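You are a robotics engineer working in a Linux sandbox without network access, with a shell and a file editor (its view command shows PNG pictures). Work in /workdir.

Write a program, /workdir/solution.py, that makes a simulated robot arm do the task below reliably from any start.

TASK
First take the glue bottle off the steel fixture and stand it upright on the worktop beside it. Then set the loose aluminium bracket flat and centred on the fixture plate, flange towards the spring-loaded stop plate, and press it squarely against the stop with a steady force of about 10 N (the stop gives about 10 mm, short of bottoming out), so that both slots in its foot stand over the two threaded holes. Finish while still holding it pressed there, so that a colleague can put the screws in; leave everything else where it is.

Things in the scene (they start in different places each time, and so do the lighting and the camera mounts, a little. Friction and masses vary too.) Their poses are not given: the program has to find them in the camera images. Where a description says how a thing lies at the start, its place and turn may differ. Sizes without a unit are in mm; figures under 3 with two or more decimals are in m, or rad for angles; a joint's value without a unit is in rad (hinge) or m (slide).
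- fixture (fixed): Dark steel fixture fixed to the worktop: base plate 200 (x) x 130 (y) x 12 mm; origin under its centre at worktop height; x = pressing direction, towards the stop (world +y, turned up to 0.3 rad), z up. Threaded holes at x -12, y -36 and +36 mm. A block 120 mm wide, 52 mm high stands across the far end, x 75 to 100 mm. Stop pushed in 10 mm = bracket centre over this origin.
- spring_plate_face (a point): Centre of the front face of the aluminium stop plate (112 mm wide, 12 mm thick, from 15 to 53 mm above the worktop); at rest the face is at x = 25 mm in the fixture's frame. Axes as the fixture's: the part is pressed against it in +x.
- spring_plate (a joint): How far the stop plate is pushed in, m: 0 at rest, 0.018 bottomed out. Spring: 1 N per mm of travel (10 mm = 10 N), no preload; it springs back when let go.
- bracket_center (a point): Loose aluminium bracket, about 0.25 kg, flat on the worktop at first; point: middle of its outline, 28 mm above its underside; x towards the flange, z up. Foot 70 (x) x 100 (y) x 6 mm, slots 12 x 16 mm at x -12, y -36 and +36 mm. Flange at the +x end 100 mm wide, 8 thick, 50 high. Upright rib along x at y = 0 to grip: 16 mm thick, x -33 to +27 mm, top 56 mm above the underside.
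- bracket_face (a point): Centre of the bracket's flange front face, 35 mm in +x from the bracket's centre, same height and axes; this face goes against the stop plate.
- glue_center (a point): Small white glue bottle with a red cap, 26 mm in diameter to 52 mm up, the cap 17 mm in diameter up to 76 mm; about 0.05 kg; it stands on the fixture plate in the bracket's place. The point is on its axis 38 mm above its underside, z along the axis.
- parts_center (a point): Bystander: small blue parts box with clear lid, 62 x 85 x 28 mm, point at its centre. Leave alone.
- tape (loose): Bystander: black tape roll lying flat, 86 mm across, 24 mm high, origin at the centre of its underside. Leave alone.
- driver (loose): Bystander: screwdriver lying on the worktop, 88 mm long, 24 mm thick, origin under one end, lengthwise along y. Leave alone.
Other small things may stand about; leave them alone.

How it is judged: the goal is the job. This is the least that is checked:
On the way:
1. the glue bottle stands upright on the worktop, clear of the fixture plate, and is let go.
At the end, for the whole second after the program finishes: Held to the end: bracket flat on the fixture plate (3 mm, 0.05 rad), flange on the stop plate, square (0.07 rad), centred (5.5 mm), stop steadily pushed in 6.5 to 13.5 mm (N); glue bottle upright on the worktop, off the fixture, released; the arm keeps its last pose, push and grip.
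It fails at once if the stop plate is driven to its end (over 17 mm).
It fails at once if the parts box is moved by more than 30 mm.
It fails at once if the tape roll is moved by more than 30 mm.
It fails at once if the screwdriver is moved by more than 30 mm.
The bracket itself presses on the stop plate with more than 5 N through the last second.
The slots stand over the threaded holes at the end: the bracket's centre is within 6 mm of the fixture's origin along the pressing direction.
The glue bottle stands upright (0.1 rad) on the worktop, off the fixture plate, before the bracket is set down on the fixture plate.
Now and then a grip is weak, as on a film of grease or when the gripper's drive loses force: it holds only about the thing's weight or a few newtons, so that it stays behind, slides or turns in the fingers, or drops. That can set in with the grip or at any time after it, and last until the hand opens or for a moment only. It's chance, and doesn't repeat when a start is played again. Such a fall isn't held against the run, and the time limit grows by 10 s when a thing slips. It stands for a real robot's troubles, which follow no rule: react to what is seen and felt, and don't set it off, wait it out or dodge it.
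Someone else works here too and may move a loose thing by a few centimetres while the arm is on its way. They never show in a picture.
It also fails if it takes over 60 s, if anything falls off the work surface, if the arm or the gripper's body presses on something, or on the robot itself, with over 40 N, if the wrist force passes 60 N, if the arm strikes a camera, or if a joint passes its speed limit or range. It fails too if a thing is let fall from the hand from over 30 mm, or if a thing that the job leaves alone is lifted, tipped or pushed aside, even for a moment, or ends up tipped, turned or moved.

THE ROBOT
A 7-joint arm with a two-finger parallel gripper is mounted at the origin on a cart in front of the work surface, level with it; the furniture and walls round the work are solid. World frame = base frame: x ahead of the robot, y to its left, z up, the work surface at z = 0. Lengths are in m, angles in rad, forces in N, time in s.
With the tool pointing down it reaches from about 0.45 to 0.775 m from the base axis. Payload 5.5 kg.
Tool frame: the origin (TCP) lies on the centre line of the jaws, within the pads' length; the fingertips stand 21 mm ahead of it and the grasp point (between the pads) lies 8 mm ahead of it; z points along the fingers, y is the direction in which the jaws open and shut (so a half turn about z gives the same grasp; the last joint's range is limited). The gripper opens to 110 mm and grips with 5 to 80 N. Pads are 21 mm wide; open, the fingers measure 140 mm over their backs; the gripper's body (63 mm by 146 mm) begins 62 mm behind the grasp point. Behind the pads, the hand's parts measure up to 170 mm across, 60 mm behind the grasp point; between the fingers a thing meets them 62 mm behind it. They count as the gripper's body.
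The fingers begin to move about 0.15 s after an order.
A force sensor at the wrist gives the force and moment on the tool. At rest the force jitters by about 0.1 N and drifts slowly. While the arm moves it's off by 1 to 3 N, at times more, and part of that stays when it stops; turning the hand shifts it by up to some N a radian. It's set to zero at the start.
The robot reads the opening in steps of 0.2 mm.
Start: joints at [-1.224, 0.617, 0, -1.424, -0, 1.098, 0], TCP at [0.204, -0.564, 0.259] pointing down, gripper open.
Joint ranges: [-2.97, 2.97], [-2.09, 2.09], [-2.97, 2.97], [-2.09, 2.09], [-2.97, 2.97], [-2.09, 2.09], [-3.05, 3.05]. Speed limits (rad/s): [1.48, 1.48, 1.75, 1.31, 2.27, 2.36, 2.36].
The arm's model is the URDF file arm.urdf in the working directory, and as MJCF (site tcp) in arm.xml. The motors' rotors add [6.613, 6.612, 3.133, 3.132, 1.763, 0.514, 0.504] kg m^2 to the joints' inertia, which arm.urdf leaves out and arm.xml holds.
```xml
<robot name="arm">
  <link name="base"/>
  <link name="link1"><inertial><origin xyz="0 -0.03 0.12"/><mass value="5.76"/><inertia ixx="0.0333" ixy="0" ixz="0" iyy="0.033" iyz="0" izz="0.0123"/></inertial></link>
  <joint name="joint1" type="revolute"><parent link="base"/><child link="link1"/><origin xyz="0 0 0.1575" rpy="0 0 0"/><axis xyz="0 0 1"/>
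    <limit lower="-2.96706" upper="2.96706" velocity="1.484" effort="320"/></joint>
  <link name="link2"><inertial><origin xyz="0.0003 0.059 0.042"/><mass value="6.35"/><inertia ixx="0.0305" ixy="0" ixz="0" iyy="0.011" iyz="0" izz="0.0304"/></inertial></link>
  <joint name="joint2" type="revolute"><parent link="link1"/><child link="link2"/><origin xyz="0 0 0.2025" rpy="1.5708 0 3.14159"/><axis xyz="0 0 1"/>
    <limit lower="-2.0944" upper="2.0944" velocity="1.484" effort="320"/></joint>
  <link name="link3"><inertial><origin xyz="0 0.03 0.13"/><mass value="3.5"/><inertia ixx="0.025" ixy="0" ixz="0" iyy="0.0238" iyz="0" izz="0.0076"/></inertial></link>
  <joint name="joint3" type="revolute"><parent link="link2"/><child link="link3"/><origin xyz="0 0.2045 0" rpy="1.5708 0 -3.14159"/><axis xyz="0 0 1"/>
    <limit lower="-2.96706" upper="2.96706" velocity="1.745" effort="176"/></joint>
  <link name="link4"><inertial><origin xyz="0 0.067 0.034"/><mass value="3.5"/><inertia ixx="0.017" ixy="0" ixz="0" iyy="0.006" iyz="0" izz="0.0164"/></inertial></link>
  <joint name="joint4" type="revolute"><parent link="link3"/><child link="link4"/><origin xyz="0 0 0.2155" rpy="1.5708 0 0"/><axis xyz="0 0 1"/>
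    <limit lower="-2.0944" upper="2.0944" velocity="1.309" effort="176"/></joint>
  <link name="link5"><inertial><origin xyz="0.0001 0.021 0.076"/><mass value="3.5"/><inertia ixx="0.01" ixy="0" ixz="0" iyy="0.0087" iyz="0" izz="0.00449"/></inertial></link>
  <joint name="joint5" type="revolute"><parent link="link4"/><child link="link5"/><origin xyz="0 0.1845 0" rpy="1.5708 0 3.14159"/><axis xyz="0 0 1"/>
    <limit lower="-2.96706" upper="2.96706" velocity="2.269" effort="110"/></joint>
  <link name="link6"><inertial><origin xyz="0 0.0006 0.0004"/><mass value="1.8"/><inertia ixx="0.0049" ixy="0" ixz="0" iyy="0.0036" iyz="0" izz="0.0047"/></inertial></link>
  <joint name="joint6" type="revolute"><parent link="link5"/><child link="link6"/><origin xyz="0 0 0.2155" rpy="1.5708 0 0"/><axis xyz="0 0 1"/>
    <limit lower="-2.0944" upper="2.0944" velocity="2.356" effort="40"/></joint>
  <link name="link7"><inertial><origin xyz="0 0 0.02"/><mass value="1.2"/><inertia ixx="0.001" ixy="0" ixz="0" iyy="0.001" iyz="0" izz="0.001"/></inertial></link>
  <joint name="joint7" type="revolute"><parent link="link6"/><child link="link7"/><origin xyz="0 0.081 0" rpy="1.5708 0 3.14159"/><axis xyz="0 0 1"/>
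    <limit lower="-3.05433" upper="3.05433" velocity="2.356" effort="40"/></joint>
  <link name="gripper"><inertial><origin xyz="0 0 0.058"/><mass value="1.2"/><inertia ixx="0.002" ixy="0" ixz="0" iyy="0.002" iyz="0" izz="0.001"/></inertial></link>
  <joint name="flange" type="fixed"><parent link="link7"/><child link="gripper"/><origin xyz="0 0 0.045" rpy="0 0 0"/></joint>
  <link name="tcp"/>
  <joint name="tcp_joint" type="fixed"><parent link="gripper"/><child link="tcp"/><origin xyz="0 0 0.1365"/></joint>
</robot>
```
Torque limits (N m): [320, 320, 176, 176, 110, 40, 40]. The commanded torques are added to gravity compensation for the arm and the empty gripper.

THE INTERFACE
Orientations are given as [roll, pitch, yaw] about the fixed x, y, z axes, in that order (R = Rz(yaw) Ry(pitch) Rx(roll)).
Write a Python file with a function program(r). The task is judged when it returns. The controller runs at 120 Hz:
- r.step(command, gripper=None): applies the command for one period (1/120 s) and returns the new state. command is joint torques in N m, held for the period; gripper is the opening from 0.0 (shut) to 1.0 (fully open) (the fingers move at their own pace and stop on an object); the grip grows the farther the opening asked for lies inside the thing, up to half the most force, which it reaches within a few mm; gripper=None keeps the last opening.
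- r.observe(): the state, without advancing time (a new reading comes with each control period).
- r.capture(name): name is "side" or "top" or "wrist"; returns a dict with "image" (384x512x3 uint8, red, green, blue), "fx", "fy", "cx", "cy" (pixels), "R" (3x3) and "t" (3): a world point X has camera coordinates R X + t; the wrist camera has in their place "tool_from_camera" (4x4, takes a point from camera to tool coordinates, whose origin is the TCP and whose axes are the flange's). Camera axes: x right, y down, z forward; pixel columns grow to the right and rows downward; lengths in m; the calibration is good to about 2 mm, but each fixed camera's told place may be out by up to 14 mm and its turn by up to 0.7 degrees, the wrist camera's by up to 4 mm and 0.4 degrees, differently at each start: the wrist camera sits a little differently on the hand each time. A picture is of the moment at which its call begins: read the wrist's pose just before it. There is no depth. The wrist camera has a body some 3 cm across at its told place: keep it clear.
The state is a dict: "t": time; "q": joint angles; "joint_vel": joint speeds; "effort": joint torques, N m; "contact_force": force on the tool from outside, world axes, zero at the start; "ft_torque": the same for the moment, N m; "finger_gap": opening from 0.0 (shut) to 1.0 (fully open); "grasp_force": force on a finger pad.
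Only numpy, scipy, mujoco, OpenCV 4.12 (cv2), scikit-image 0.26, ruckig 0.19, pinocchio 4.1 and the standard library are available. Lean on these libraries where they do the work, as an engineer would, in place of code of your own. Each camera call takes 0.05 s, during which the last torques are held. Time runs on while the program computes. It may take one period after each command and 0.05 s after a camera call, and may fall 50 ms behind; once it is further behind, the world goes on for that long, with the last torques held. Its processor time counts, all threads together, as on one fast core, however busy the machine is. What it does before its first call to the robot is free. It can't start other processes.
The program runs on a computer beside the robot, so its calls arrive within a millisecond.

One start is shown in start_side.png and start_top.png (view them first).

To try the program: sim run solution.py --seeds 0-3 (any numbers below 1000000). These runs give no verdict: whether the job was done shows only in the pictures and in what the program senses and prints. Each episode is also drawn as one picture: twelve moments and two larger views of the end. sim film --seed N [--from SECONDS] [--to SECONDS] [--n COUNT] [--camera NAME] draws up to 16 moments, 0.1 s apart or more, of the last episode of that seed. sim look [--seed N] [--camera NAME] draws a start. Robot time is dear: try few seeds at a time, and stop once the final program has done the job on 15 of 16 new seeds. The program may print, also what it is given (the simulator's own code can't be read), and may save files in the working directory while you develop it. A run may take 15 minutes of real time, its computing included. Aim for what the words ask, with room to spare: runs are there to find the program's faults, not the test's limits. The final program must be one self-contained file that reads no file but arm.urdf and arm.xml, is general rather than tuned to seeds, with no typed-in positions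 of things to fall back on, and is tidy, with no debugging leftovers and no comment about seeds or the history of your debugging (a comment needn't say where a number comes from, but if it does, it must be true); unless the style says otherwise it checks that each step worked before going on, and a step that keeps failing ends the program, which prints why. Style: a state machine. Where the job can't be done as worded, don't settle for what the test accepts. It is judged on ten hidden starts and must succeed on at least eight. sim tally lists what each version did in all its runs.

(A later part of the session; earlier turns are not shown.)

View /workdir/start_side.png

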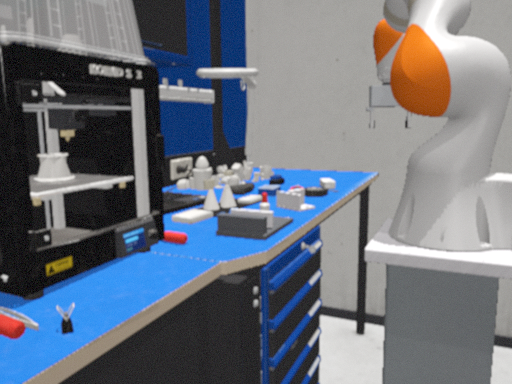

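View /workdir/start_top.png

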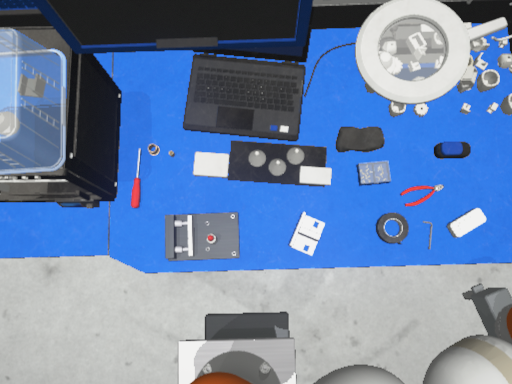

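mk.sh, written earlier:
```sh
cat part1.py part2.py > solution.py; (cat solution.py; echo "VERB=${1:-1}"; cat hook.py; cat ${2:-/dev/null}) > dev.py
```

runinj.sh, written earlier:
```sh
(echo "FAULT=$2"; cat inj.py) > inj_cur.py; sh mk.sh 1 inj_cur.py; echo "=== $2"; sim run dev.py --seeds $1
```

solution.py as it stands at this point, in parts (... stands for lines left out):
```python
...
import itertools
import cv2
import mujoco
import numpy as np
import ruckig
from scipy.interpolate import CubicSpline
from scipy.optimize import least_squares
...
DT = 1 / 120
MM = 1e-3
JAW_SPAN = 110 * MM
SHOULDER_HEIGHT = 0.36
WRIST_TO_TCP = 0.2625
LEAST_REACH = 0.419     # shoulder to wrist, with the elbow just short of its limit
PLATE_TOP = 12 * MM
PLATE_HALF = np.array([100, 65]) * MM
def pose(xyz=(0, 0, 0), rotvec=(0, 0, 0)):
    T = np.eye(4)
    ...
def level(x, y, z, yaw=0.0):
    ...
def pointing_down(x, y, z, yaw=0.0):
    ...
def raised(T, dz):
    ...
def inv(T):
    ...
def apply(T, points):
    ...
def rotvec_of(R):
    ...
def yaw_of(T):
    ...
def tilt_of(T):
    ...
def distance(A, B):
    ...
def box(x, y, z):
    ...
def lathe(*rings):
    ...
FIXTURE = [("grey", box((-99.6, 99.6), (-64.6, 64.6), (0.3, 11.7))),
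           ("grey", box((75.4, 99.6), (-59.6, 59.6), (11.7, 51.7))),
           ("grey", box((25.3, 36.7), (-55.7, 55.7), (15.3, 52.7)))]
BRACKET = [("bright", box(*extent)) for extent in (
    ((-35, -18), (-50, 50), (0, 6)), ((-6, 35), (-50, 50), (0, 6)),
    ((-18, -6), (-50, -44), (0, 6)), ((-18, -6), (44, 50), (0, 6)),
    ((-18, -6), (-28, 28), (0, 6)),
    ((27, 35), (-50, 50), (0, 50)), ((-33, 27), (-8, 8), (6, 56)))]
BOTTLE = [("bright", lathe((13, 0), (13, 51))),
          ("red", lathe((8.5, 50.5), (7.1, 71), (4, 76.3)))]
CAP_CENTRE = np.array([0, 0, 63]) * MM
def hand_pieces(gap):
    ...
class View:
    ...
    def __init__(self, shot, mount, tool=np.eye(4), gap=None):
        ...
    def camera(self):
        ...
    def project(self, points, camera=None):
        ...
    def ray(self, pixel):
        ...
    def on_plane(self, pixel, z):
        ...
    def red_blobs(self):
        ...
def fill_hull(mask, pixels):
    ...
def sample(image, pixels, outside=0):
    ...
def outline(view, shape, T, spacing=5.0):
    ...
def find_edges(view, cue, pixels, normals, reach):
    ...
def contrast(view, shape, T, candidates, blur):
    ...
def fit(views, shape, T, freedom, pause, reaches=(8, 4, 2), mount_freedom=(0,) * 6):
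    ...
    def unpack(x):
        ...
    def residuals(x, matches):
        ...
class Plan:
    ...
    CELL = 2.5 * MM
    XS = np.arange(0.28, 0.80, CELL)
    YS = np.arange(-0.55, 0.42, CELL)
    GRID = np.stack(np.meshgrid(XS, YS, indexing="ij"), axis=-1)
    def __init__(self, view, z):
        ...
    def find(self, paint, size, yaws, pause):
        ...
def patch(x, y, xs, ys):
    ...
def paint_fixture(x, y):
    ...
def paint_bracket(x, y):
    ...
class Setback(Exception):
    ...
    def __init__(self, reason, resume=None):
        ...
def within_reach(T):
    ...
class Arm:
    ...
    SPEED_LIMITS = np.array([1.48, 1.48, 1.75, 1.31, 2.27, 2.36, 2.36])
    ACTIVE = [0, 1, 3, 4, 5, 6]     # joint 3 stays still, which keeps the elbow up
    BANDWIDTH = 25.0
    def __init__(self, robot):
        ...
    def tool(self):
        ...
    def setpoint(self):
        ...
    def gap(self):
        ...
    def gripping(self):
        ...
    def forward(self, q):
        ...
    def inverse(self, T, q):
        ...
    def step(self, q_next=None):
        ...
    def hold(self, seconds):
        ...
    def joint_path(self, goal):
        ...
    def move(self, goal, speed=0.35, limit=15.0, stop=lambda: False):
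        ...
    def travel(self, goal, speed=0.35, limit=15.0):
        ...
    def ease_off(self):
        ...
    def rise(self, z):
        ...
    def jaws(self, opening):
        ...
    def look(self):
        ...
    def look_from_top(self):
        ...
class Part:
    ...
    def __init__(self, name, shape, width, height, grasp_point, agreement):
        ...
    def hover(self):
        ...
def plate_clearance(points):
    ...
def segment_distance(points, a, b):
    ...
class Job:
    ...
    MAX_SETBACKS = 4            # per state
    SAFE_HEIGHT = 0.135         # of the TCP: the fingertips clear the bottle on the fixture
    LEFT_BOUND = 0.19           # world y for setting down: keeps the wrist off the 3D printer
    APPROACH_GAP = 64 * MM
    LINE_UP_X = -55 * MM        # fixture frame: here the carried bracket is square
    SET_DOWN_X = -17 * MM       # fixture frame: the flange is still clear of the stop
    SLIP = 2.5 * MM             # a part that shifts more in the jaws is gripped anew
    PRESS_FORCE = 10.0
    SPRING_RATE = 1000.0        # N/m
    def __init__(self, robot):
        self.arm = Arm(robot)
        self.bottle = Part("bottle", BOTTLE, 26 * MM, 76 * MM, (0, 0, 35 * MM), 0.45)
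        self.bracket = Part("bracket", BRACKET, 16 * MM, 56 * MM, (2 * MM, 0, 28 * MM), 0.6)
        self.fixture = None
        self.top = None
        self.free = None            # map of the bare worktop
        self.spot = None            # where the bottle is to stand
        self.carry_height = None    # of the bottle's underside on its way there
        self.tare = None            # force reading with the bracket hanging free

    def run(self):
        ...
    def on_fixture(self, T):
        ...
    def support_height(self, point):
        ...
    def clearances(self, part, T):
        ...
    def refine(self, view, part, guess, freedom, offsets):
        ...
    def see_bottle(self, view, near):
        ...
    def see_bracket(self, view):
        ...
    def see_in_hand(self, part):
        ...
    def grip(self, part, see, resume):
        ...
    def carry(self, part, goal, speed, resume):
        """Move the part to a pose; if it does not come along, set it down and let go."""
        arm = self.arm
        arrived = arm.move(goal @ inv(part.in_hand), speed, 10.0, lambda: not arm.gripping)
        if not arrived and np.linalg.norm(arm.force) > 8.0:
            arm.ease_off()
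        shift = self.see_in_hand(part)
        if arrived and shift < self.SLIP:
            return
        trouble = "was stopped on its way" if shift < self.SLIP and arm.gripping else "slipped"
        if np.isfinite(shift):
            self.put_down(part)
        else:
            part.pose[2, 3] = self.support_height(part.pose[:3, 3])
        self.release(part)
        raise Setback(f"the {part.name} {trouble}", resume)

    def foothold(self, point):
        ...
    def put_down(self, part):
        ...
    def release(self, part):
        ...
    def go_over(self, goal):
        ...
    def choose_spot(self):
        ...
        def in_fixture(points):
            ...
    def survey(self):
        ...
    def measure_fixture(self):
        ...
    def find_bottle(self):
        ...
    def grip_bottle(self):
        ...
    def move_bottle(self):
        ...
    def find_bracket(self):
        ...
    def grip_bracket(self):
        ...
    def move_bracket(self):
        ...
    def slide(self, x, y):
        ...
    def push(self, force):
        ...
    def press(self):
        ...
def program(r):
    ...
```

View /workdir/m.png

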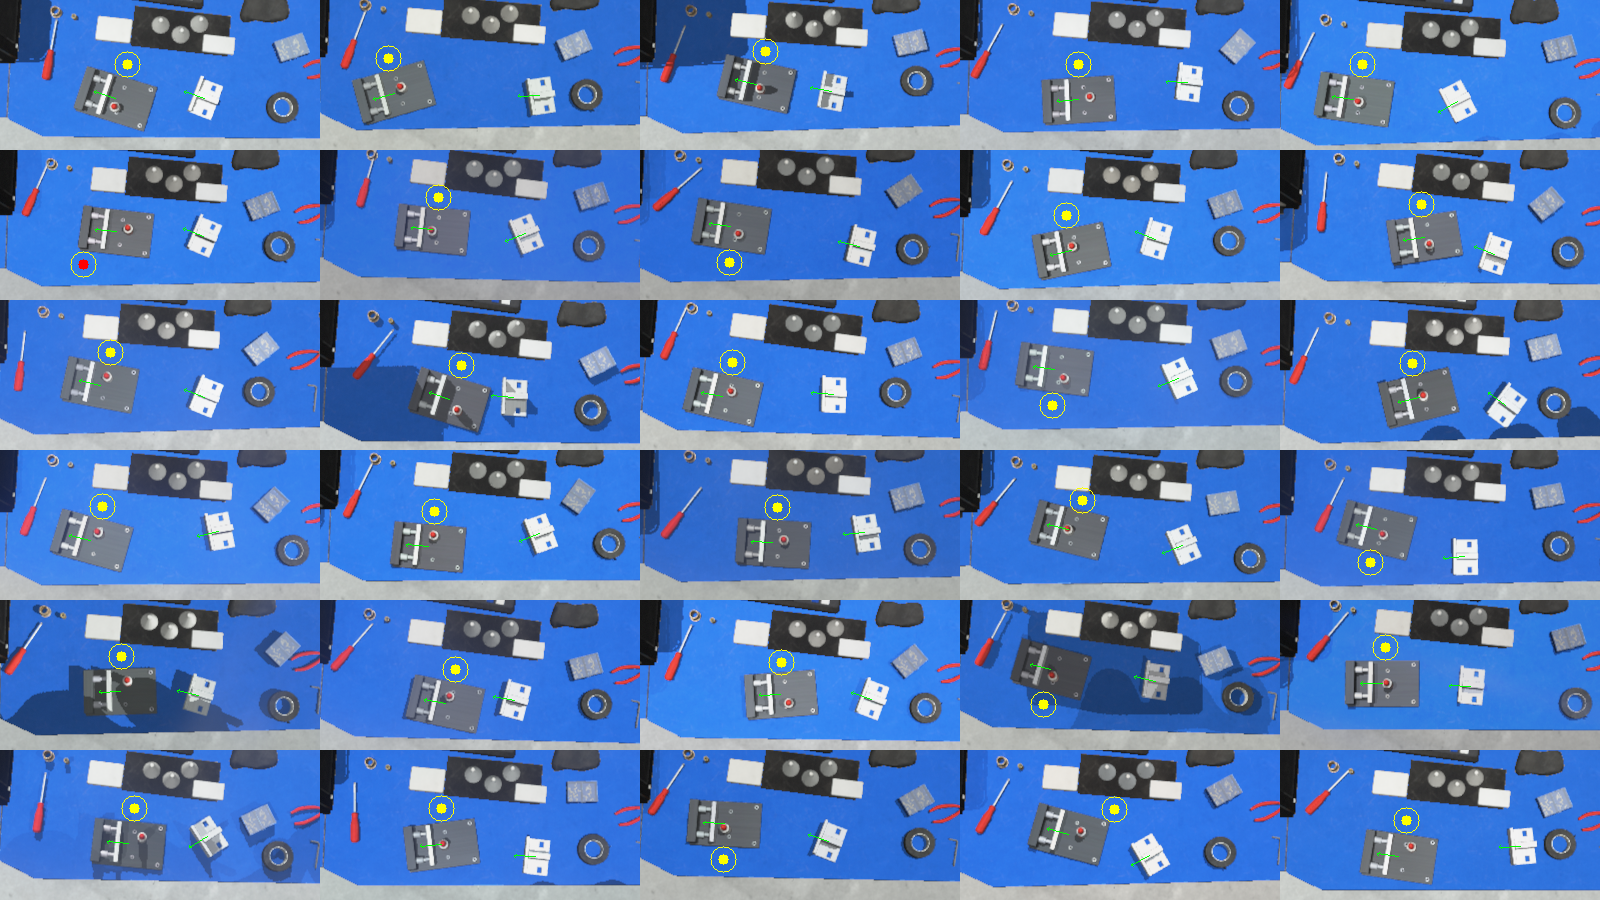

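```bash
cd /workdir; sh runinj.sh 7 "('move_bottle',1.2,9,0.0263)"; cat > inj2.py <<'E'
_fb=Job.find_bracket;_once=[]
def find_bracket(s):
    if not _once: _once.append(1); s.bracket.pose=level(.045,-.06,0)@s.bracket.pose@level(0,0,0,.5)
    return _fb(s)
Job.find_bracket=find_bracket
E
sh mk.sh 1 inj2.py; sim run dev.py --seeds 22
```

```text
=== ('move_bottle',1.2,9,0.0263)
seed 7: ran (35.83 s)
  peaks (forces smoothed over 0.04 s; joint_speed as a share of its limit): {'wrist_N': 13.2, 'joint_speed': 0.64}
  printed:
      0.0 survey
      0.6 measure_fixture
      calib 0.98 [ 1.9  1.2 -1.2] [ 4.2 -2.7  6.5] fix [487.9  80.4] 1.402
      5.6 find_bottle
      6.1 grip_bottle
        9.2 bottle shift 0.0 share [0.97] off [ 0.2  0.  -0. ] [0. 0. 0.] gap 25.3 gf 40.0 F [-0.  -0.3 -0.6]
      9.2 move_bottle
        9.8 bottle shift 0.2 share [0.94] off [ 0.2  0.  -0. ] [0. 0. 0.] gap 25.3 gf 40.0 F [-0.2 -0.  -0.4]
        10.9 bottle shift 3.8 share [0.93] off [ 0.2 -0.1 -6.3] [ 0.  -1.9  0. ] gap 26.2 gf 0.0 F [-0.2 -0.2  0.3]
      put bottle 2.5 [-12.3 -48.8   9.5] dF [-0.4  0.6  0.1]
    13.2 s, move_bottle: the bottle slipped
      13.2 find_bottle
      14.3 grip_bottle
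        17.3 bottle shift 0.0 share [0.94] off [0.1 0.  0. ] [0. 0. 0.] gap 25.3 gf 40.0 F [ 0.2 -0.4 -0.6]
      17.3 move_bottle
        17.8 bottle shift 0.1 share [0.92] off [0.1 0.  0. ] [0. 0. 0.] gap 25.3 gf 40.0 F [ 0.1 -0.1 -0.6]
        18.7 bottle shift 0.8 share [0.97] off [0.1 0.  0. ] [0. 0. 0.] gap 25.3 gf 40.0 F [-0.2 -0.  -0.5]
      put bottle 0.0 [ -7.5 -92.2   0. ] dF [-0.8 -0.2  3.4]
      20.7 find_bottle
      21.8 find_bracket
      24.4 grip_bracket
        26.8 bracket shift 0.0 share [0.99] off [-0.  0. -0.] [0. 0. 0.] gap 15.7 gf 40.0 F [-0.1 -0.1  0.5]
      26.8 move_bracket
        27.6 bracket shift 0.1 share [0.99] off [-0.  0. -0.] [0. 0. 0.] gap 15.7 gf 40.0 F [ 0.1 -0.3 -1.8]
        30.2 bracket shift 0.2 share [0.94] off [-0.  0. -0.] [0. 0. 0.] gap 15.7 gf 40.0 F [-0.1 -0.1 -1.5]
        31.2 bracket shift 0.1 share [0.98] off [-0.  0. -0.] [0. 0. 0.] gap 15.7 gf 40.0 F [ 0.2 -0.2 -1.7]
      put bracket 0.0 [-17.  -0.  12.] dF [-0.8  0.   4.9]
      32.2 press
        34.0 bracket shift 0.0 share [0.92] off [-0.  0. -0.] [0. 0. 0.] gap 15.7 gf 40.0 F [ -0.3 -10.6  -0.1]
    Done at 34.5 s: pressing with 10.1 N, bracket 0.3 mm from the fixture's origin.
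      tag 488_80
seed 7 drawn, picture: /workdir/pics/film_16_7.png
1 run
seed 22: ran (30.07 s)
  peaks (forces smoothed over 0.04 s; joint_speed as a share of its limit): {'wrist_N': 15.0, 'joint_speed': 0.65}
  printed:
      0.0 survey
      0.6 measure_fixture
      calib 0.98 [ 0.1 -0.2 -3.3] [-2.3 -2.4  6. ] fix [462.8 -28.8] 1.659
      5.2 find_bottle
      5.7 grip_bottle
        8.8 bottle shift 0.0 share [0.95] off [ 0.2  0.  -0. ] [0. 0. 0.] gap 25.3 gf 40.0 F [-0.3  0.4  0.1]
      8.8 move_bottle
        9.4 bottle shift 0.0 share [0.94] off [ 0.2  0.  -0. ] [0. 0. 0.] gap 25.3 gf 40.0 F [ 0.1  0.  -0.4]
        10.9 bottle shift 0.2 share [0.94] off [ 0.2  0.  -0. ] [0. 0. 0.] gap 25.3 gf 40.0 F [-0.1 -0.  -0.5]
      put bottle 0.1 [ -7.  -94.5   0.1] dF [-1.1  0.1  3.4]
      12.8 find_bottle
      14.0 find_bracket
    17.7 s, find_bracket: the bracket is not seen where it was expected
      17.7 find_bracket
      19.3 grip_bracket
        21.7 bracket shift 0.0 share [0.99] off [-0.  0.  0.] [ 0. -0.  0.] gap 15.7 gf 40.0 F [-0.1 -0.   0.3]
      21.7 move_bracket
        22.5 bracket shift 0.1 share [0.97] off [-0.  0.  0.] [ 0. -0.  0.] gap 15.7 gf 40.0 F [-0.2  0.2 -2.8]
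        24.4 bracket shift 0.0 share [0.84] off [-0.  0.  0.] [ 0. -0.  0.] gap 15.7 gf 40.0 F [-0.5 -0.1 -2.7]
        25.4 bracket shift 0.1 share [0.86] off [-0.  0.  0.] [ 0. -0.  0.] gap 15.7 gf 40.0 F [-0.3  0.1 -2.6]
      put bracket 0.0 [-17.  -0.  12.] dF [-1.  -0.4  4.9]
      26.5 press
        28.3 bracket shift 0.0 share [0.86] off [-0.  0.  0.] [ 0. -0.  0.] gap 15.7 gf 40.0 F [  0.3 -10.1   0.5]
    Done at 28.8 s: pressing with 10.4 N, bracket 0.2 mm from the fixture's origin.
      tag 463_-29
seed 22 drawn, picture: /workdir/pics/film_17_22.png
1 run
```

```bash
cd /workdir; python - <<'E'
def rep(a,b):
    global s
    assert a in s,a
    s=s.replace(a,b)
s=open('part2.py').read()
rep('''        if np.isfinite(shift):
            self.put_down(part)
        else:
            part.pose[2, 3] = self.support_height(part.pose[:3, 3])
''','''        if arm.gap > part.width - 3 * MM:
            self.put_down(part)
        part.pose[2, 3] = self.support_height(part.pose[:3, 3])
''')
rep("(2 * MM, 0, 28 * MM), 0.6)","(2 * MM, 0, 28 * MM), 0.52)")
rep("        self.tare = None            # force reading with the bracket hanging free","        self.tare = None            # force reading just before the last touch-down")
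open('part2.py','w').write(s)
E
sh mk.sh; sed -n '/^class Part/,$p' solution.py; awk 'length>105' solution.py; sim run solution.py --seeds 100-107
```

```text
class Part:
    """A thing to handle: its shape, the width gripped, and the tool's pose on it."""

    def __init__(self, name, shape, width, height, grasp_point, agreement):
        self.name, self.shape, self.width, self.height = name, shape, width, height
        self.grasp = raised(pointing_down(*grasp_point), 8 * MM)
        self.agreement = agreement      # least share of the outline that must fit
        self.pose = None                # last seen, in the world
        self.in_hand = None             # in the tool frame
        self.as_gripped = None          # in the tool frame, when the jaws closed
        self.first_seen = None          # the same as seen then, to cancel the fit's bias

    def hover(self):
        """Tool pose over the part with the fingertips clear of its top."""
        return raised(self.pose @ self.grasp, self.height + 35 * MM - self.grasp[2, 3])


def plate_clearance(points):
    """Distance from the fixture plate (negative over it) of xy points in its frame."""
    beyond = np.abs(points) - PLATE_HALF
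    return np.linalg.norm(np.maximum(beyond, 0), axis=-1) + np.minimum(beyond.max(axis=-1), 0)


def segment_distance(points, a, b):
    u = np.clip((points - a) @ (b - a) / ((b - a) @ (b - a) + 1e-12), 0, 1)
    return np.linalg.norm(points - a - u[..., None] * (b - a), axis=-1)


class Job:
    """Each state is a method that returns the next state, or raises Setback."""

    MAX_SETBACKS = 4            # per state
    SAFE_HEIGHT = 0.135         # of the TCP: the fingertips clear the bottle on the fixture
    LEFT_BOUND = 0.19           # world y for setting down: keeps the wrist off the 3D printer
    APPROACH_GAP = 64 * MM
    LINE_UP_X = -55 * MM        # fixture frame: here the carried bracket is square
    SET_DOWN_X = -17 * MM       # fixture frame: the flange is still clear of the stop
    SLIP = 2.5 * MM             # a part that shifts more in the jaws is gripped anew
    PRESS_FORCE = 10.0
    SPRING_RATE = 1000.0        # N/m

    def __init__(self, robot):
        self.arm = Arm(robot)
        self.bottle = Part("bottle", BOTTLE, 26 * MM, 76 * MM, (0, 0, 35 * MM), 0.45)
        self.bracket = Part("bracket", BRACKET, 16 * MM, 56 * MM, (2 * MM, 0, 28 * MM), 0.52)
        self.fixture = None
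        self.top = None
        self.free = None            # map of the bare worktop
        self.spot = None            # where the bottle is to stand
        self.carry_height = None    # of the bottle's underside on its way there
        self.tare = None            # force reading just before the last touch-down

    def run(self):
        state, setbacks = self.survey, {}
        while state is not None:
            try:
                state = state()
            except Setback as setback:
                name = state.__name__
                setbacks[name] = setbacks.get(name, 0) + 1
                print(f"{self.arm.state['t']:.1f} s, {name}: {setback}")
                if setbacks[name] > self.MAX_SETBACKS:
                    print(f"Job not done: {name} keeps failing.")
                    self.arm.hold(0.2)
                    return
                state = setback.resume or state

    # ---- looking

    def on_fixture(self, T):
        return inv(self.fixture) @ T

    def support_height(self, point):
        local = apply(inv(self.fixture), point)
        return PLATE_TOP if plate_clearance(local[:2]) < 0 else 0.0

    def clearances(self, part, T):
        """Distances from the plate of the part's corners."""
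        corners = np.vstack([piece for _, piece in part.shape])
        return plate_clearance(apply(self.on_fixture(T), corners)[:, :2])

    def refine(self, view, part, guess, freedom, offsets):
        """Fit the part at the guess; failing that, at the best of the offsets from it."""
        pause = self.arm.step
        best = (guess, 0.0)
        for reaches in ((3, 2), (12, 8, 4, 2)):
            trial = fit([view], part.shape, guess, freedom, pause, reaches)[:2]
            best = max(best, trial, key=lambda result: result[1])
            if best[1] > 0.75:
                return best[0]
        candidates = np.array([guess @ offset for offset in offsets])
        scores = []
        for batch in np.array_split(candidates, 1 + len(candidates) // 400):
            scores.append(contrast(view, part.shape, guess, batch, blur=7))
            pause()
        for k in np.argsort(-np.concatenate(scores))[:3]:
            T, share, _ = fit([view], part.shape, candidates[k], freedom, pause)
            if share > best[1] + 0.04:
                best = (T, share)
        return best[0] if best[1] > part.agreement else None

    def see_bottle(self, view, near):
        """Pose of the bottle standing upright nearest to a point, or None."""
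        places = []
        for pixel, _ in view.red_blobs():
            z = self.support_height(view.on_plane(pixel, PLATE_TOP + CAP_CENTRE[2]))
            places.append(view.on_plane(pixel, z + CAP_CENTRE[2]) - CAP_CENTRE)
        for place in sorted(places, key=lambda p: np.linalg.norm(p - near))[:3]:
            guess = level(*place, yaw_of(self.fixture))
            T, share, _ = fit([view], BOTTLE, guess, (0.005, 0.005, 0, 0.05, 0.05, 0), self.arm.step)
            if share > self.bottle.agreement and tilt_of(T) < 0.08:
                return level(*apply(T, self.bottle.grasp[:3, 3])[:2], place[2], yaw_of(guess))
        return None

    def see_bracket(self, view):
        """Pose of the bracket near where it was last seen, or None."""
        shifts = np.arange(-48, 49, 4) * MM
        offsets = (level(x, y, 0, yaw) for x in shifts for y in shifts
                   for yaw in np.arange(-0.3, 0.31, 0.1))
        T = self.refine(view, self.bracket, self.bracket.pose,
                        (0.01, 0.01, 0.003, 0.05, 0.05, 0.1), offsets)
        if T is None:
            return None
        clearance = self.clearances(self.bracket, T)
        if tilt_of(T) > 0.12 and clearance.min() < 0 < clearance.max():
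            return T        # it leans on the plate's edge
        flat = level(*T[:2, 3], self.support_height(T[:3, 3]), yaw_of(T))
        return fit([view], BRACKET, flat, (0.01, 0.01, 0, 0, 0, 0.1), self.arm.step, (6, 3, 2))[0]

    def see_in_hand(self, part):
        """Update the part's pose between the jaws.

        Returns how far it has shifted there since it was gripped, inf if it is lost.
        Shift along the line of sight is measured poorly and counts for less.
        """
        view = self.arm.look()
        part.pose = view.tool @ part.in_hand
        if abs(self.arm.gap - part.width) > 3 * MM:
            return np.inf
        pivot = pose(part.grasp[:3, 3] - (0, 0, 8 * MM))
        offsets = (pose((x * MM, 0, z * MM)) @ pivot @ pose(rotvec=(0, pitch, 0)) @ inv(pivot)
                   for x in range(-24, 25, 4) for z in range(-40, 9, 4)
                   for pitch in np.arange(-0.6, 0.61, 0.1))
        T = self.refine(view, part, part.pose, (0.005, 0.0005, 0.005, 0, 0.1, 0), offsets)
        if T is None:
            return np.inf
        seen = inv(view.tool) @ T
        if part.first_seen is None:
            part.first_seen = seen
        marks = [(0, 0, 0), (0, 0, 0.7 * part.height)]
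        now, before = apply(seen, marks), apply(part.first_seen, marks)
        sight = before - view.mount[:3, 3]
        sight /= np.linalg.norm(sight, axis=1, keepdims=True)
        shift = max(np.linalg.norm(np.cross(now - before, sight), axis=1).max(),
                    np.linalg.norm(now - before, axis=1).max() / 2.5)
        if shift > self.SLIP:
            part.in_hand = seen @ inv(part.first_seen) @ part.as_gripped
            part.pose = view.tool @ part.in_hand
        return shift

    # ---- handling

    def grip(self, part, see, resume):
        """Descend on the part, make sure that it is still there, and close the jaws."""
        arm = self.arm
        if not arm.move(part.pose @ part.grasp, speed=0.05, limit=8.0):
            arm.rise(self.SAFE_HEIGHT)
            raise Setback(f"the fingers touched something on the way to the {part.name}", resume)
        seen = see(arm.look())
        if seen is None or distance(seen, part.pose) > 3 * MM:
            part.pose = part.pose if seen is None else seen
            raise Setback(f"the {part.name} is not where it was", resume)
        arm.jaws(part.width - 7 * MM)
        # The jaws centre and square the part; along the pads it stays as it stood.
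        offset = part.grasp @ inv(arm.tool) @ seen
        offset = pose(offset[:3, 3] * (1, 0, 1), rotvec_of(offset[:3, :3]) * (0, 1, 0))
        part.in_hand = part.as_gripped = inv(part.grasp) @ offset
        part.first_seen = None
        if np.isinf(self.see_in_hand(part)) or not arm.gripping:
            arm.jaws(self.APPROACH_GAP)
            raise Setback(f"no firm grip on the {part.name}", resume)

    def carry(self, part, goal, speed, resume):
        """Move the part to a pose; if it does not come along, set it down and let go."""
        arm = self.arm
        arrived = arm.move(goal @ inv(part.in_hand), speed, 10.0, lambda: not arm.gripping)
        if not arrived and np.linalg.norm(arm.force) > 8.0:
            arm.ease_off()
        shift = self.see_in_hand(part)
        if arrived and shift < self.SLIP:
            return
        trouble = "was stopped on its way" if shift < self.SLIP and arm.gripping else "slipped"
        if arm.gap > part.width - 3 * MM:
            self.put_down(part)
        part.pose[2, 3] = self.support_height(part.pose[:3, 3])
        self.release(part)
        raise Setback(f"the {part.name} {trouble}", resume)

    def foothold(self, point):
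        """Nearest place where the bottle is wholly on the plate or wholly off it."""
        local = apply(inv(self.fixture), point)[:2]
        nearby = local + np.mgrid[-20:21, -20:21].reshape(2, -1).T * MM
        nearby = nearby[np.abs(plate_clearance(nearby)) > 16 * MM]
        nearest = nearby[np.linalg.norm(nearby - local, axis=1).argmin()]
        return apply(self.fixture, (*nearest, 0))

    def put_down(self, part):
        """Lower the part, upright, where it is; returns the error in the height at which it lands."""
        arm = self.arm
        place = self.foothold(part.pose[:3, 3]) if part is self.bottle else part.pose[:3, 3]
        upright = level(*place[:2], 0, yaw_of(part.pose))
        tool, floor = upright @ inv(part.in_hand), self.support_height(place)
        highest = PLATE_TOP if self.clearances(part, upright).min() < 2 * MM else 0.0
        if distance(upright, level(*part.pose[:2, 3], 0)) > MM:
            arm.move(raised(tool, part.pose[2, 3] + MM), speed=0.04, limit=6.0)
        if arm.move(raised(tool, highest + 2.5 * MM), speed=0.04, limit=6.0):
            self.tare = arm.hold(0.2)[-10:].mean(axis=0)
            arm.move(raised(tool, floor - 2.5 * MM), 0.007,
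                     stop=lambda: arm.force[2] - self.tare[2] > 3.0)
        part.pose = arm.tool @ part.in_hand
        return abs(part.pose[2, 3] - floor)

    def release(self, part):
        self.arm.jaws(part.width + 14 * MM)

    def go_over(self, goal):
        """Take the empty hand to a pose above the things."""
        arm = self.arm
        near = np.linalg.norm((goal - arm.setpoint)[:2, 3]) < 0.06
        arm.rise(min(goal[2, 3], self.SAFE_HEIGHT) if near else self.SAFE_HEIGHT)
        arm.opening = self.APPROACH_GAP
        if not near and goal[2, 3] < self.SAFE_HEIGHT:
            arm.travel(raised(goal, self.SAFE_HEIGHT - goal[2, 3]))
        arm.travel(goal)

    def choose_spot(self):
        """Bare worktop beside the fixture for the bottle, and the height to carry it there.

        Preferred are near spots with room for the fingers, a way there that is clear
        at low height, and a good distance from the way the bracket will come.
        """
        def in_fixture(points):
            return (points - self.fixture[:2, 3]) @ self.fixture[:2, :2]

        clearance = plate_clearance(in_fixture(Plan.GRID))
        passable = (self.free | (clearance < 14 * MM)).astype(np.uint8)
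        room = cv2.distanceTransform(passable, cv2.DIST_L2, 5) * Plan.CELL
        radius = np.linalg.norm(Plan.GRID, axis=-1)
        usable = ((room > 26 * MM) & (clearance > 27 * MM) & (clearance < 0.1)
                  & (radius > 0.43) & (radius < 0.68) & (Plan.GRID[..., 1] < self.LEFT_BOUND))
        if not usable.any():
            raise Setback("no room for the bottle beside the fixture")
        spots, start = Plan.GRID[usable], self.bottle.pose[:2, 3]
        local = in_fixture(spots)
        way = np.linspace(start, spots, 12) - Plan.GRID[0, 0]
        i, j = np.moveaxis(np.round(way / Plan.CELL).astype(int), -1, 0)
        high = (room[i, j].min(axis=0) < 24 * MM) | (local[:, 0] > max(in_fixture(start)[0], -5 * MM))
        off_way = segment_distance(local, in_fixture(self.bracket.pose[:2, 3]),
                                   np.array([self.LINE_UP_X, 0]))
        score = (np.minimum(np.minimum(room, clearance + 6 * MM)[usable], 42 * MM)
                 + 0.4 * np.minimum(off_way, 110 * MM) - 0.1 * np.linalg.norm(local, axis=1)
                 - 40 * MM * high - 25 * MM * (off_way < 85 * MM))
        self.arm.step()
        best = score.argmax()
        return spots[best], 65 * MM if high[best] else PLATE_TOP + 7 * MM

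    # ---- states

    def survey(self):
        """Rough places of the fixture and the bracket, from the top camera."""
        self.top = self.arm.look_from_top()
        plan, pause = Plan(self.top, PLATE_TOP), self.arm.step
        self.fixture = plan.find(paint_fixture, 0.145, np.pi / 2 + np.arange(-0.4, 0.41, 0.05), pause)
        self.bracket.pose = plan.find(paint_bracket, 0.08, np.arange(0, 2 * np.pi, 0.15), pause)
        return self.measure_fixture

    def measure_fixture(self):
        """Pose of the fixture and mount of the wrist camera, from three views."""
        arm, rough, views = self.arm, self.fixture, []
        for x, y, z, yaw in ((-0.04, -0.03, 0.20, 1.4), (0.02, -0.04, 0.19, 0.6), (0, 0, 0.14, 0)):
            arm.travel(rough @ pointing_down(x, y, z, yaw), speed=0.45)
            views.append(arm.look())
        flat = (0.02, 0.02, 0, 0, 0, 0.05)
        fixture, _, _ = fit(views, FIXTURE, rough, flat, arm.step, reaches=(36, 18, 9))
        fixture, share, _ = fit(views, FIXTURE, fixture, flat, arm.step, reaches=(10, 5, 3, 2),
                                mount_freedom=(0.003,) * 3 + (0.005,) * 3)
        if share < 0.6:
            raise Setback(f"only {share:.0%} of the fixture's outline fits")
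        self.fixture, arm.mount = fixture, views[0].mount
        top_error = pose(fixture[:3, 3] - rough[:3, 3])
        self.top.mount = top_error @ self.top.mount
        self.bracket.pose = top_error @ self.bracket.pose
        self.free = Plan(self.top, 0.0).solid < 0.5
        fixture_with_bottle = np.vstack([box((-100, 100), (-65, 65), (0,)),
                                         box((-40, 100), (-55, 55), (88,))])
        for view in views:
            fill_hull(view.hidden, view.project(apply(fixture, fixture_with_bottle)))
            plan = Plan(view, 0.0)
            self.free &= (plan.solid < 0.5) | ~plan.seen
            arm.step()
        self.bottle.pose = raised(fixture, PLATE_TOP)
        return self.find_bottle

    def find_bottle(self):
        """Look for the bottle; this also checks the result of having set it down."""
        arm, bottle = self.arm, self.bottle
        self.go_over(pointing_down(*bottle.pose[:2, 3], self.SAFE_HEIGHT, yaw_of(self.fixture)))
        seen = self.see_bottle(arm.look(), bottle.pose[:3, 3])
        if seen is None:
            arm.rise(0.22)
            seen = self.see_bottle(arm.look(), bottle.pose[:3, 3])
        if seen is None:
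            raise Setback("no bottle is seen standing upright")
        bottle.pose = seen
        if self.spot is not None and plate_clearance(self.on_fixture(seen)[:2, 3]) > 22 * MM:
            return self.find_bracket
        self.spot, self.carry_height = self.choose_spot()
        return self.grip_bottle

    def grip_bottle(self):
        bottle = self.bottle
        self.go_over(bottle.hover())
        self.grip(bottle, lambda view: self.see_bottle(view, bottle.pose[:3, 3]), self.find_bottle)
        return self.move_bottle

    def move_bottle(self):
        """Lift the bottle, carry it to its spot, stand it there and let go."""
        bottle, yaw = self.bottle, yaw_of(self.fixture)
        start = bottle.pose[:2, 3].copy()
        # Along the pads only friction keeps the bottle upright: check it every few centimetres.
        legs = 1 + int(abs((self.spot - start) @ self.fixture[:2, 0]) / (35 * MM))
        for place in np.linspace(start, self.spot, legs + 1):
            self.carry(bottle, level(*place, self.carry_height, yaw), 0.12, self.find_bottle)
        touched = self.put_down(bottle) < 2.3 * MM
        self.release(bottle)
        if not touched:
            raise Setback("the bottle was not felt to touch the worktop", self.find_bottle)
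        return self.find_bottle

    def find_bracket(self):
        arm, bracket = self.arm, self.bracket
        self.go_over(bracket.hover())
        seen = self.see_bracket(arm.look())
        if seen is None:
            arm.travel(pointing_down(*bracket.pose[:2, 3], 0.22, yaw_of(bracket.pose)))
            plan = Plan(arm.look(), 6 * MM)
            plan.solid *= plan.seen
            bracket.pose = plan.find(paint_bracket, 0.08, np.arange(0, 2 * np.pi, 0.15), arm.step)
            raise Setback("the bracket is not seen where it was expected")
        moved = distance(seen, bracket.pose)
        bracket.pose = seen
        if moved > 3 * MM:
            arm.travel(bracket.hover(), speed=0.15)
        return self.grip_bracket

    def grip_bracket(self):
        self.grip(self.bracket, self.see_bracket, self.find_bracket)
        return self.move_bracket

    def move_bracket(self):
        """Lift the bracket, line it up with the fixture and set it down short of the stop."""
        bracket = self.bracket
        local = self.on_fixture(bracket.pose)
        start = level(*bracket.pose[:2, 3], 0, yaw_of(bracket.pose))
        line_up = self.fixture @ level(self.LINE_UP_X, 0, 0)
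        low = PLATE_TOP + 6 * MM
        if np.linalg.norm(local[:2, 3]) < 0.04:
            self.carry(bracket, raised(start, low), 0.1, self.find_bracket)
        else:
            by_bottle = segment_distance(self.bottle.pose[:2, 3], start[:2, 3], line_up[:2, 3]) < 80 * MM
            height = 90 * MM if by_bottle else 33 * MM
            self.carry(bracket, raised(start, height), 0.1, self.find_bracket)
            self.carry(bracket, raised(line_up, height), 0.15, self.find_bracket)
        self.carry(bracket, self.fixture @ level(self.SET_DOWN_X, 0, low), 0.08, self.find_bracket)
        # A bracket that is tilted in the jaws touches early; let go, it settles flat.
        if self.put_down(bracket) > 0.9 * MM or tilt_of(local) > 0.06:
            self.release(bracket)
            raise Setback("the bracket may not be flat on the plate", self.find_bracket)
        return self.press

    def slide(self, x, y):
        """Slide the bracket on the plate, in the fixture's axes, bearing lightly on it."""
        arm = self.arm
        start, dz = arm.setpoint, 0.0
        shift = self.fixture[:3, :3] @ (x, y, 0)
        for u in np.linspace(0, 1, round((0.4 + np.hypot(x, y) / 0.014) / DT)):
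            dz = np.clip(dz + 0.4 * MM * (arm.force[2] - self.tare[2] - 2.5) * DT, -0.5 * MM, 0.4 * MM)
            arm.step(arm.inverse(pose(shift * u * u * (3 - 2 * u) + (0, 0, dz)) @ start, arm.q_set))
            if x > 0 and self.push(arm.force) > self.PRESS_FORCE + 4.5:
                break

    def push(self, force):
        """Force with which the hand pushes towards the stop."""
        return (self.tare - force) @ self.fixture[:3, 0]

    def press(self):
        """Push the bracket to the fixture's origin, where the spring gives 10 N, and verify."""
        arm, bracket = self.arm, self.bracket
        to_go = -self.on_fixture(bracket.pose)[:2, 3]
        for _ in range(3):
            self.slide(*to_go)
            shift = self.see_in_hand(bracket)
            pushes = self.push(arm.hold(0.5))
            local = self.on_fixture(bracket.pose)
            by_sight, by_force = -local[0, 3], (self.PRESS_FORCE - pushes.mean()) / self.SPRING_RATE
            to_go = np.array([(by_sight + by_force) / 2, -local[1, 3]])
            if (shift > self.SLIP or not arm.gripping or abs(by_sight - by_force) > 4 * MM
                    or tilt_of(local) > 0.03 or abs(yaw_of(local)) > 0.04):
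                break
            if np.linalg.norm(to_go) < 0.9 * MM and np.ptp(pushes) < 0.8:
                print(f"Done at {arm.state['t']:.1f} s: pressing with {pushes.mean():.1f} N, bracket "
                      f"{np.linalg.norm(local[:2, 3]) / MM:.1f} mm from the fixture's origin.")
                return None
        self.slide(min(self.SET_DOWN_X - local[0, 3], 0), 0)
        bracket.pose = arm.tool @ bracket.in_hand
        self.release(bracket)
        raise Setback(f"the bracket is not held in place (push {pushes.mean():.1f} N)", self.find_bracket)


def program(r):
    Job(r).run()
        raise Setback(f"the bracket is not held in place (push {pushes.mean():.1f} N)", self.find_bracket)
seed 100: ran (26.4 s)
  peaks (forces smoothed over 0.04 s; joint_speed as a share of its limit): {'wrist_N': 13.14, 'joint_speed': 0.64}
  printed:
    Done at 25.1 s: pressing with 9.8 N, bracket 0.2 mm from the fixture's origin.
seed 101: ran (42.53 s)
  peaks (forces smoothed over 0.04 s; joint_speed as a share of its limit): {'wrist_N': 14.03, 'joint_speed': 0.65}
  printed:
    33.2 s, press: the bracket is not held in place (push 5.5 N)
    Done at 41.2 s: pressing with 8.5 N, bracket 0.2 mm from the fixture's origin.
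seed 102: ran (28.62 s)
  peaks (forces smoothed over 0.04 s; joint_speed as a share of its limit): {'wrist_N': 13.78, 'joint_speed': 0.64}; upsets: ['bracket was moved 26 mm at 1.5 s']
  printed:
    Done at 27.3 s: pressing with 10.2 N, bracket 0.2 mm from the fixture's origin.
seed 103: ran (28.07 s)
  peaks (forces smoothed over 0.04 s; joint_speed as a share of its limit): {'wrist_N': 16.26, 'joint_speed': 0.65}; upsets: ['bracket was moved 18 mm at 1.5 s']
  printed:
    Done at 26.8 s: pressing with 10.3 N, bracket 0.2 mm from the fixture's origin.
seed 104: ran (26.67 s)
  peaks (forces smoothed over 0.04 s; joint_speed as a share of its limit): {'wrist_N': 12.96, 'joint_speed': 0.64}
  printed:
    Done at 25.4 s: pressing with 10.0 N, bracket 0.3 mm from the fixture's origin.
seed 105: ran (28.77 s)
  peaks (forces smoothed over 0.04 s; joint_speed as a share of its limit): {'wrist_N': 14.99, 'joint_speed': 0.64}; upsets: ['bracket was moved 29 mm at 15.1 s']
  printed:
    Done at 27.5 s: pressing with 10.1 N, bracket 0.2 mm from the fixture's origin.
seed 106: ran (31.63 s)
  peaks (forces smoothed over 0.04 s; joint_speed as a share of its limit): {'wrist_N': 15.2, 'joint_speed': 0.65}
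  printed:
    9.5 s, grip_bottle: no firm grip on the bottle
    Done at 30.3 s: pressing with 9.9 N, bracket 0.3 mm from the fixture's origin.
seed 107: ran (25.87 s)
  peaks (forces smoothed over 0.04 s; joint_speed as a share of its limit): {'wrist_N': 14.64, 'joint_speed': 0.65}
  printed:
    Done at 24.6 s: pressing with 9.9 N, bracket 0.2 mm from the fixture's origin.
seed 100 drawn, picture: /workdir/pics/film_25_100.png
seed 101 drawn, picture: /workdir/pics/film_25_101.png
seed 102 drawn, picture: /workdir/pics/film_25_102.png
seed 103 drawn, picture: /workdir/pics/film_25_103.png
seed 104 drawn, picture: /workdir/pics/film_25_104.png
seed 105 drawn, picture: /workdir/pics/film_25_105.png
seed 106 drawn, picture: /workdir/pics/film_25_106.png
seed 107 drawn, picture: /workdir/pics/film_25_107.png
8 run
```

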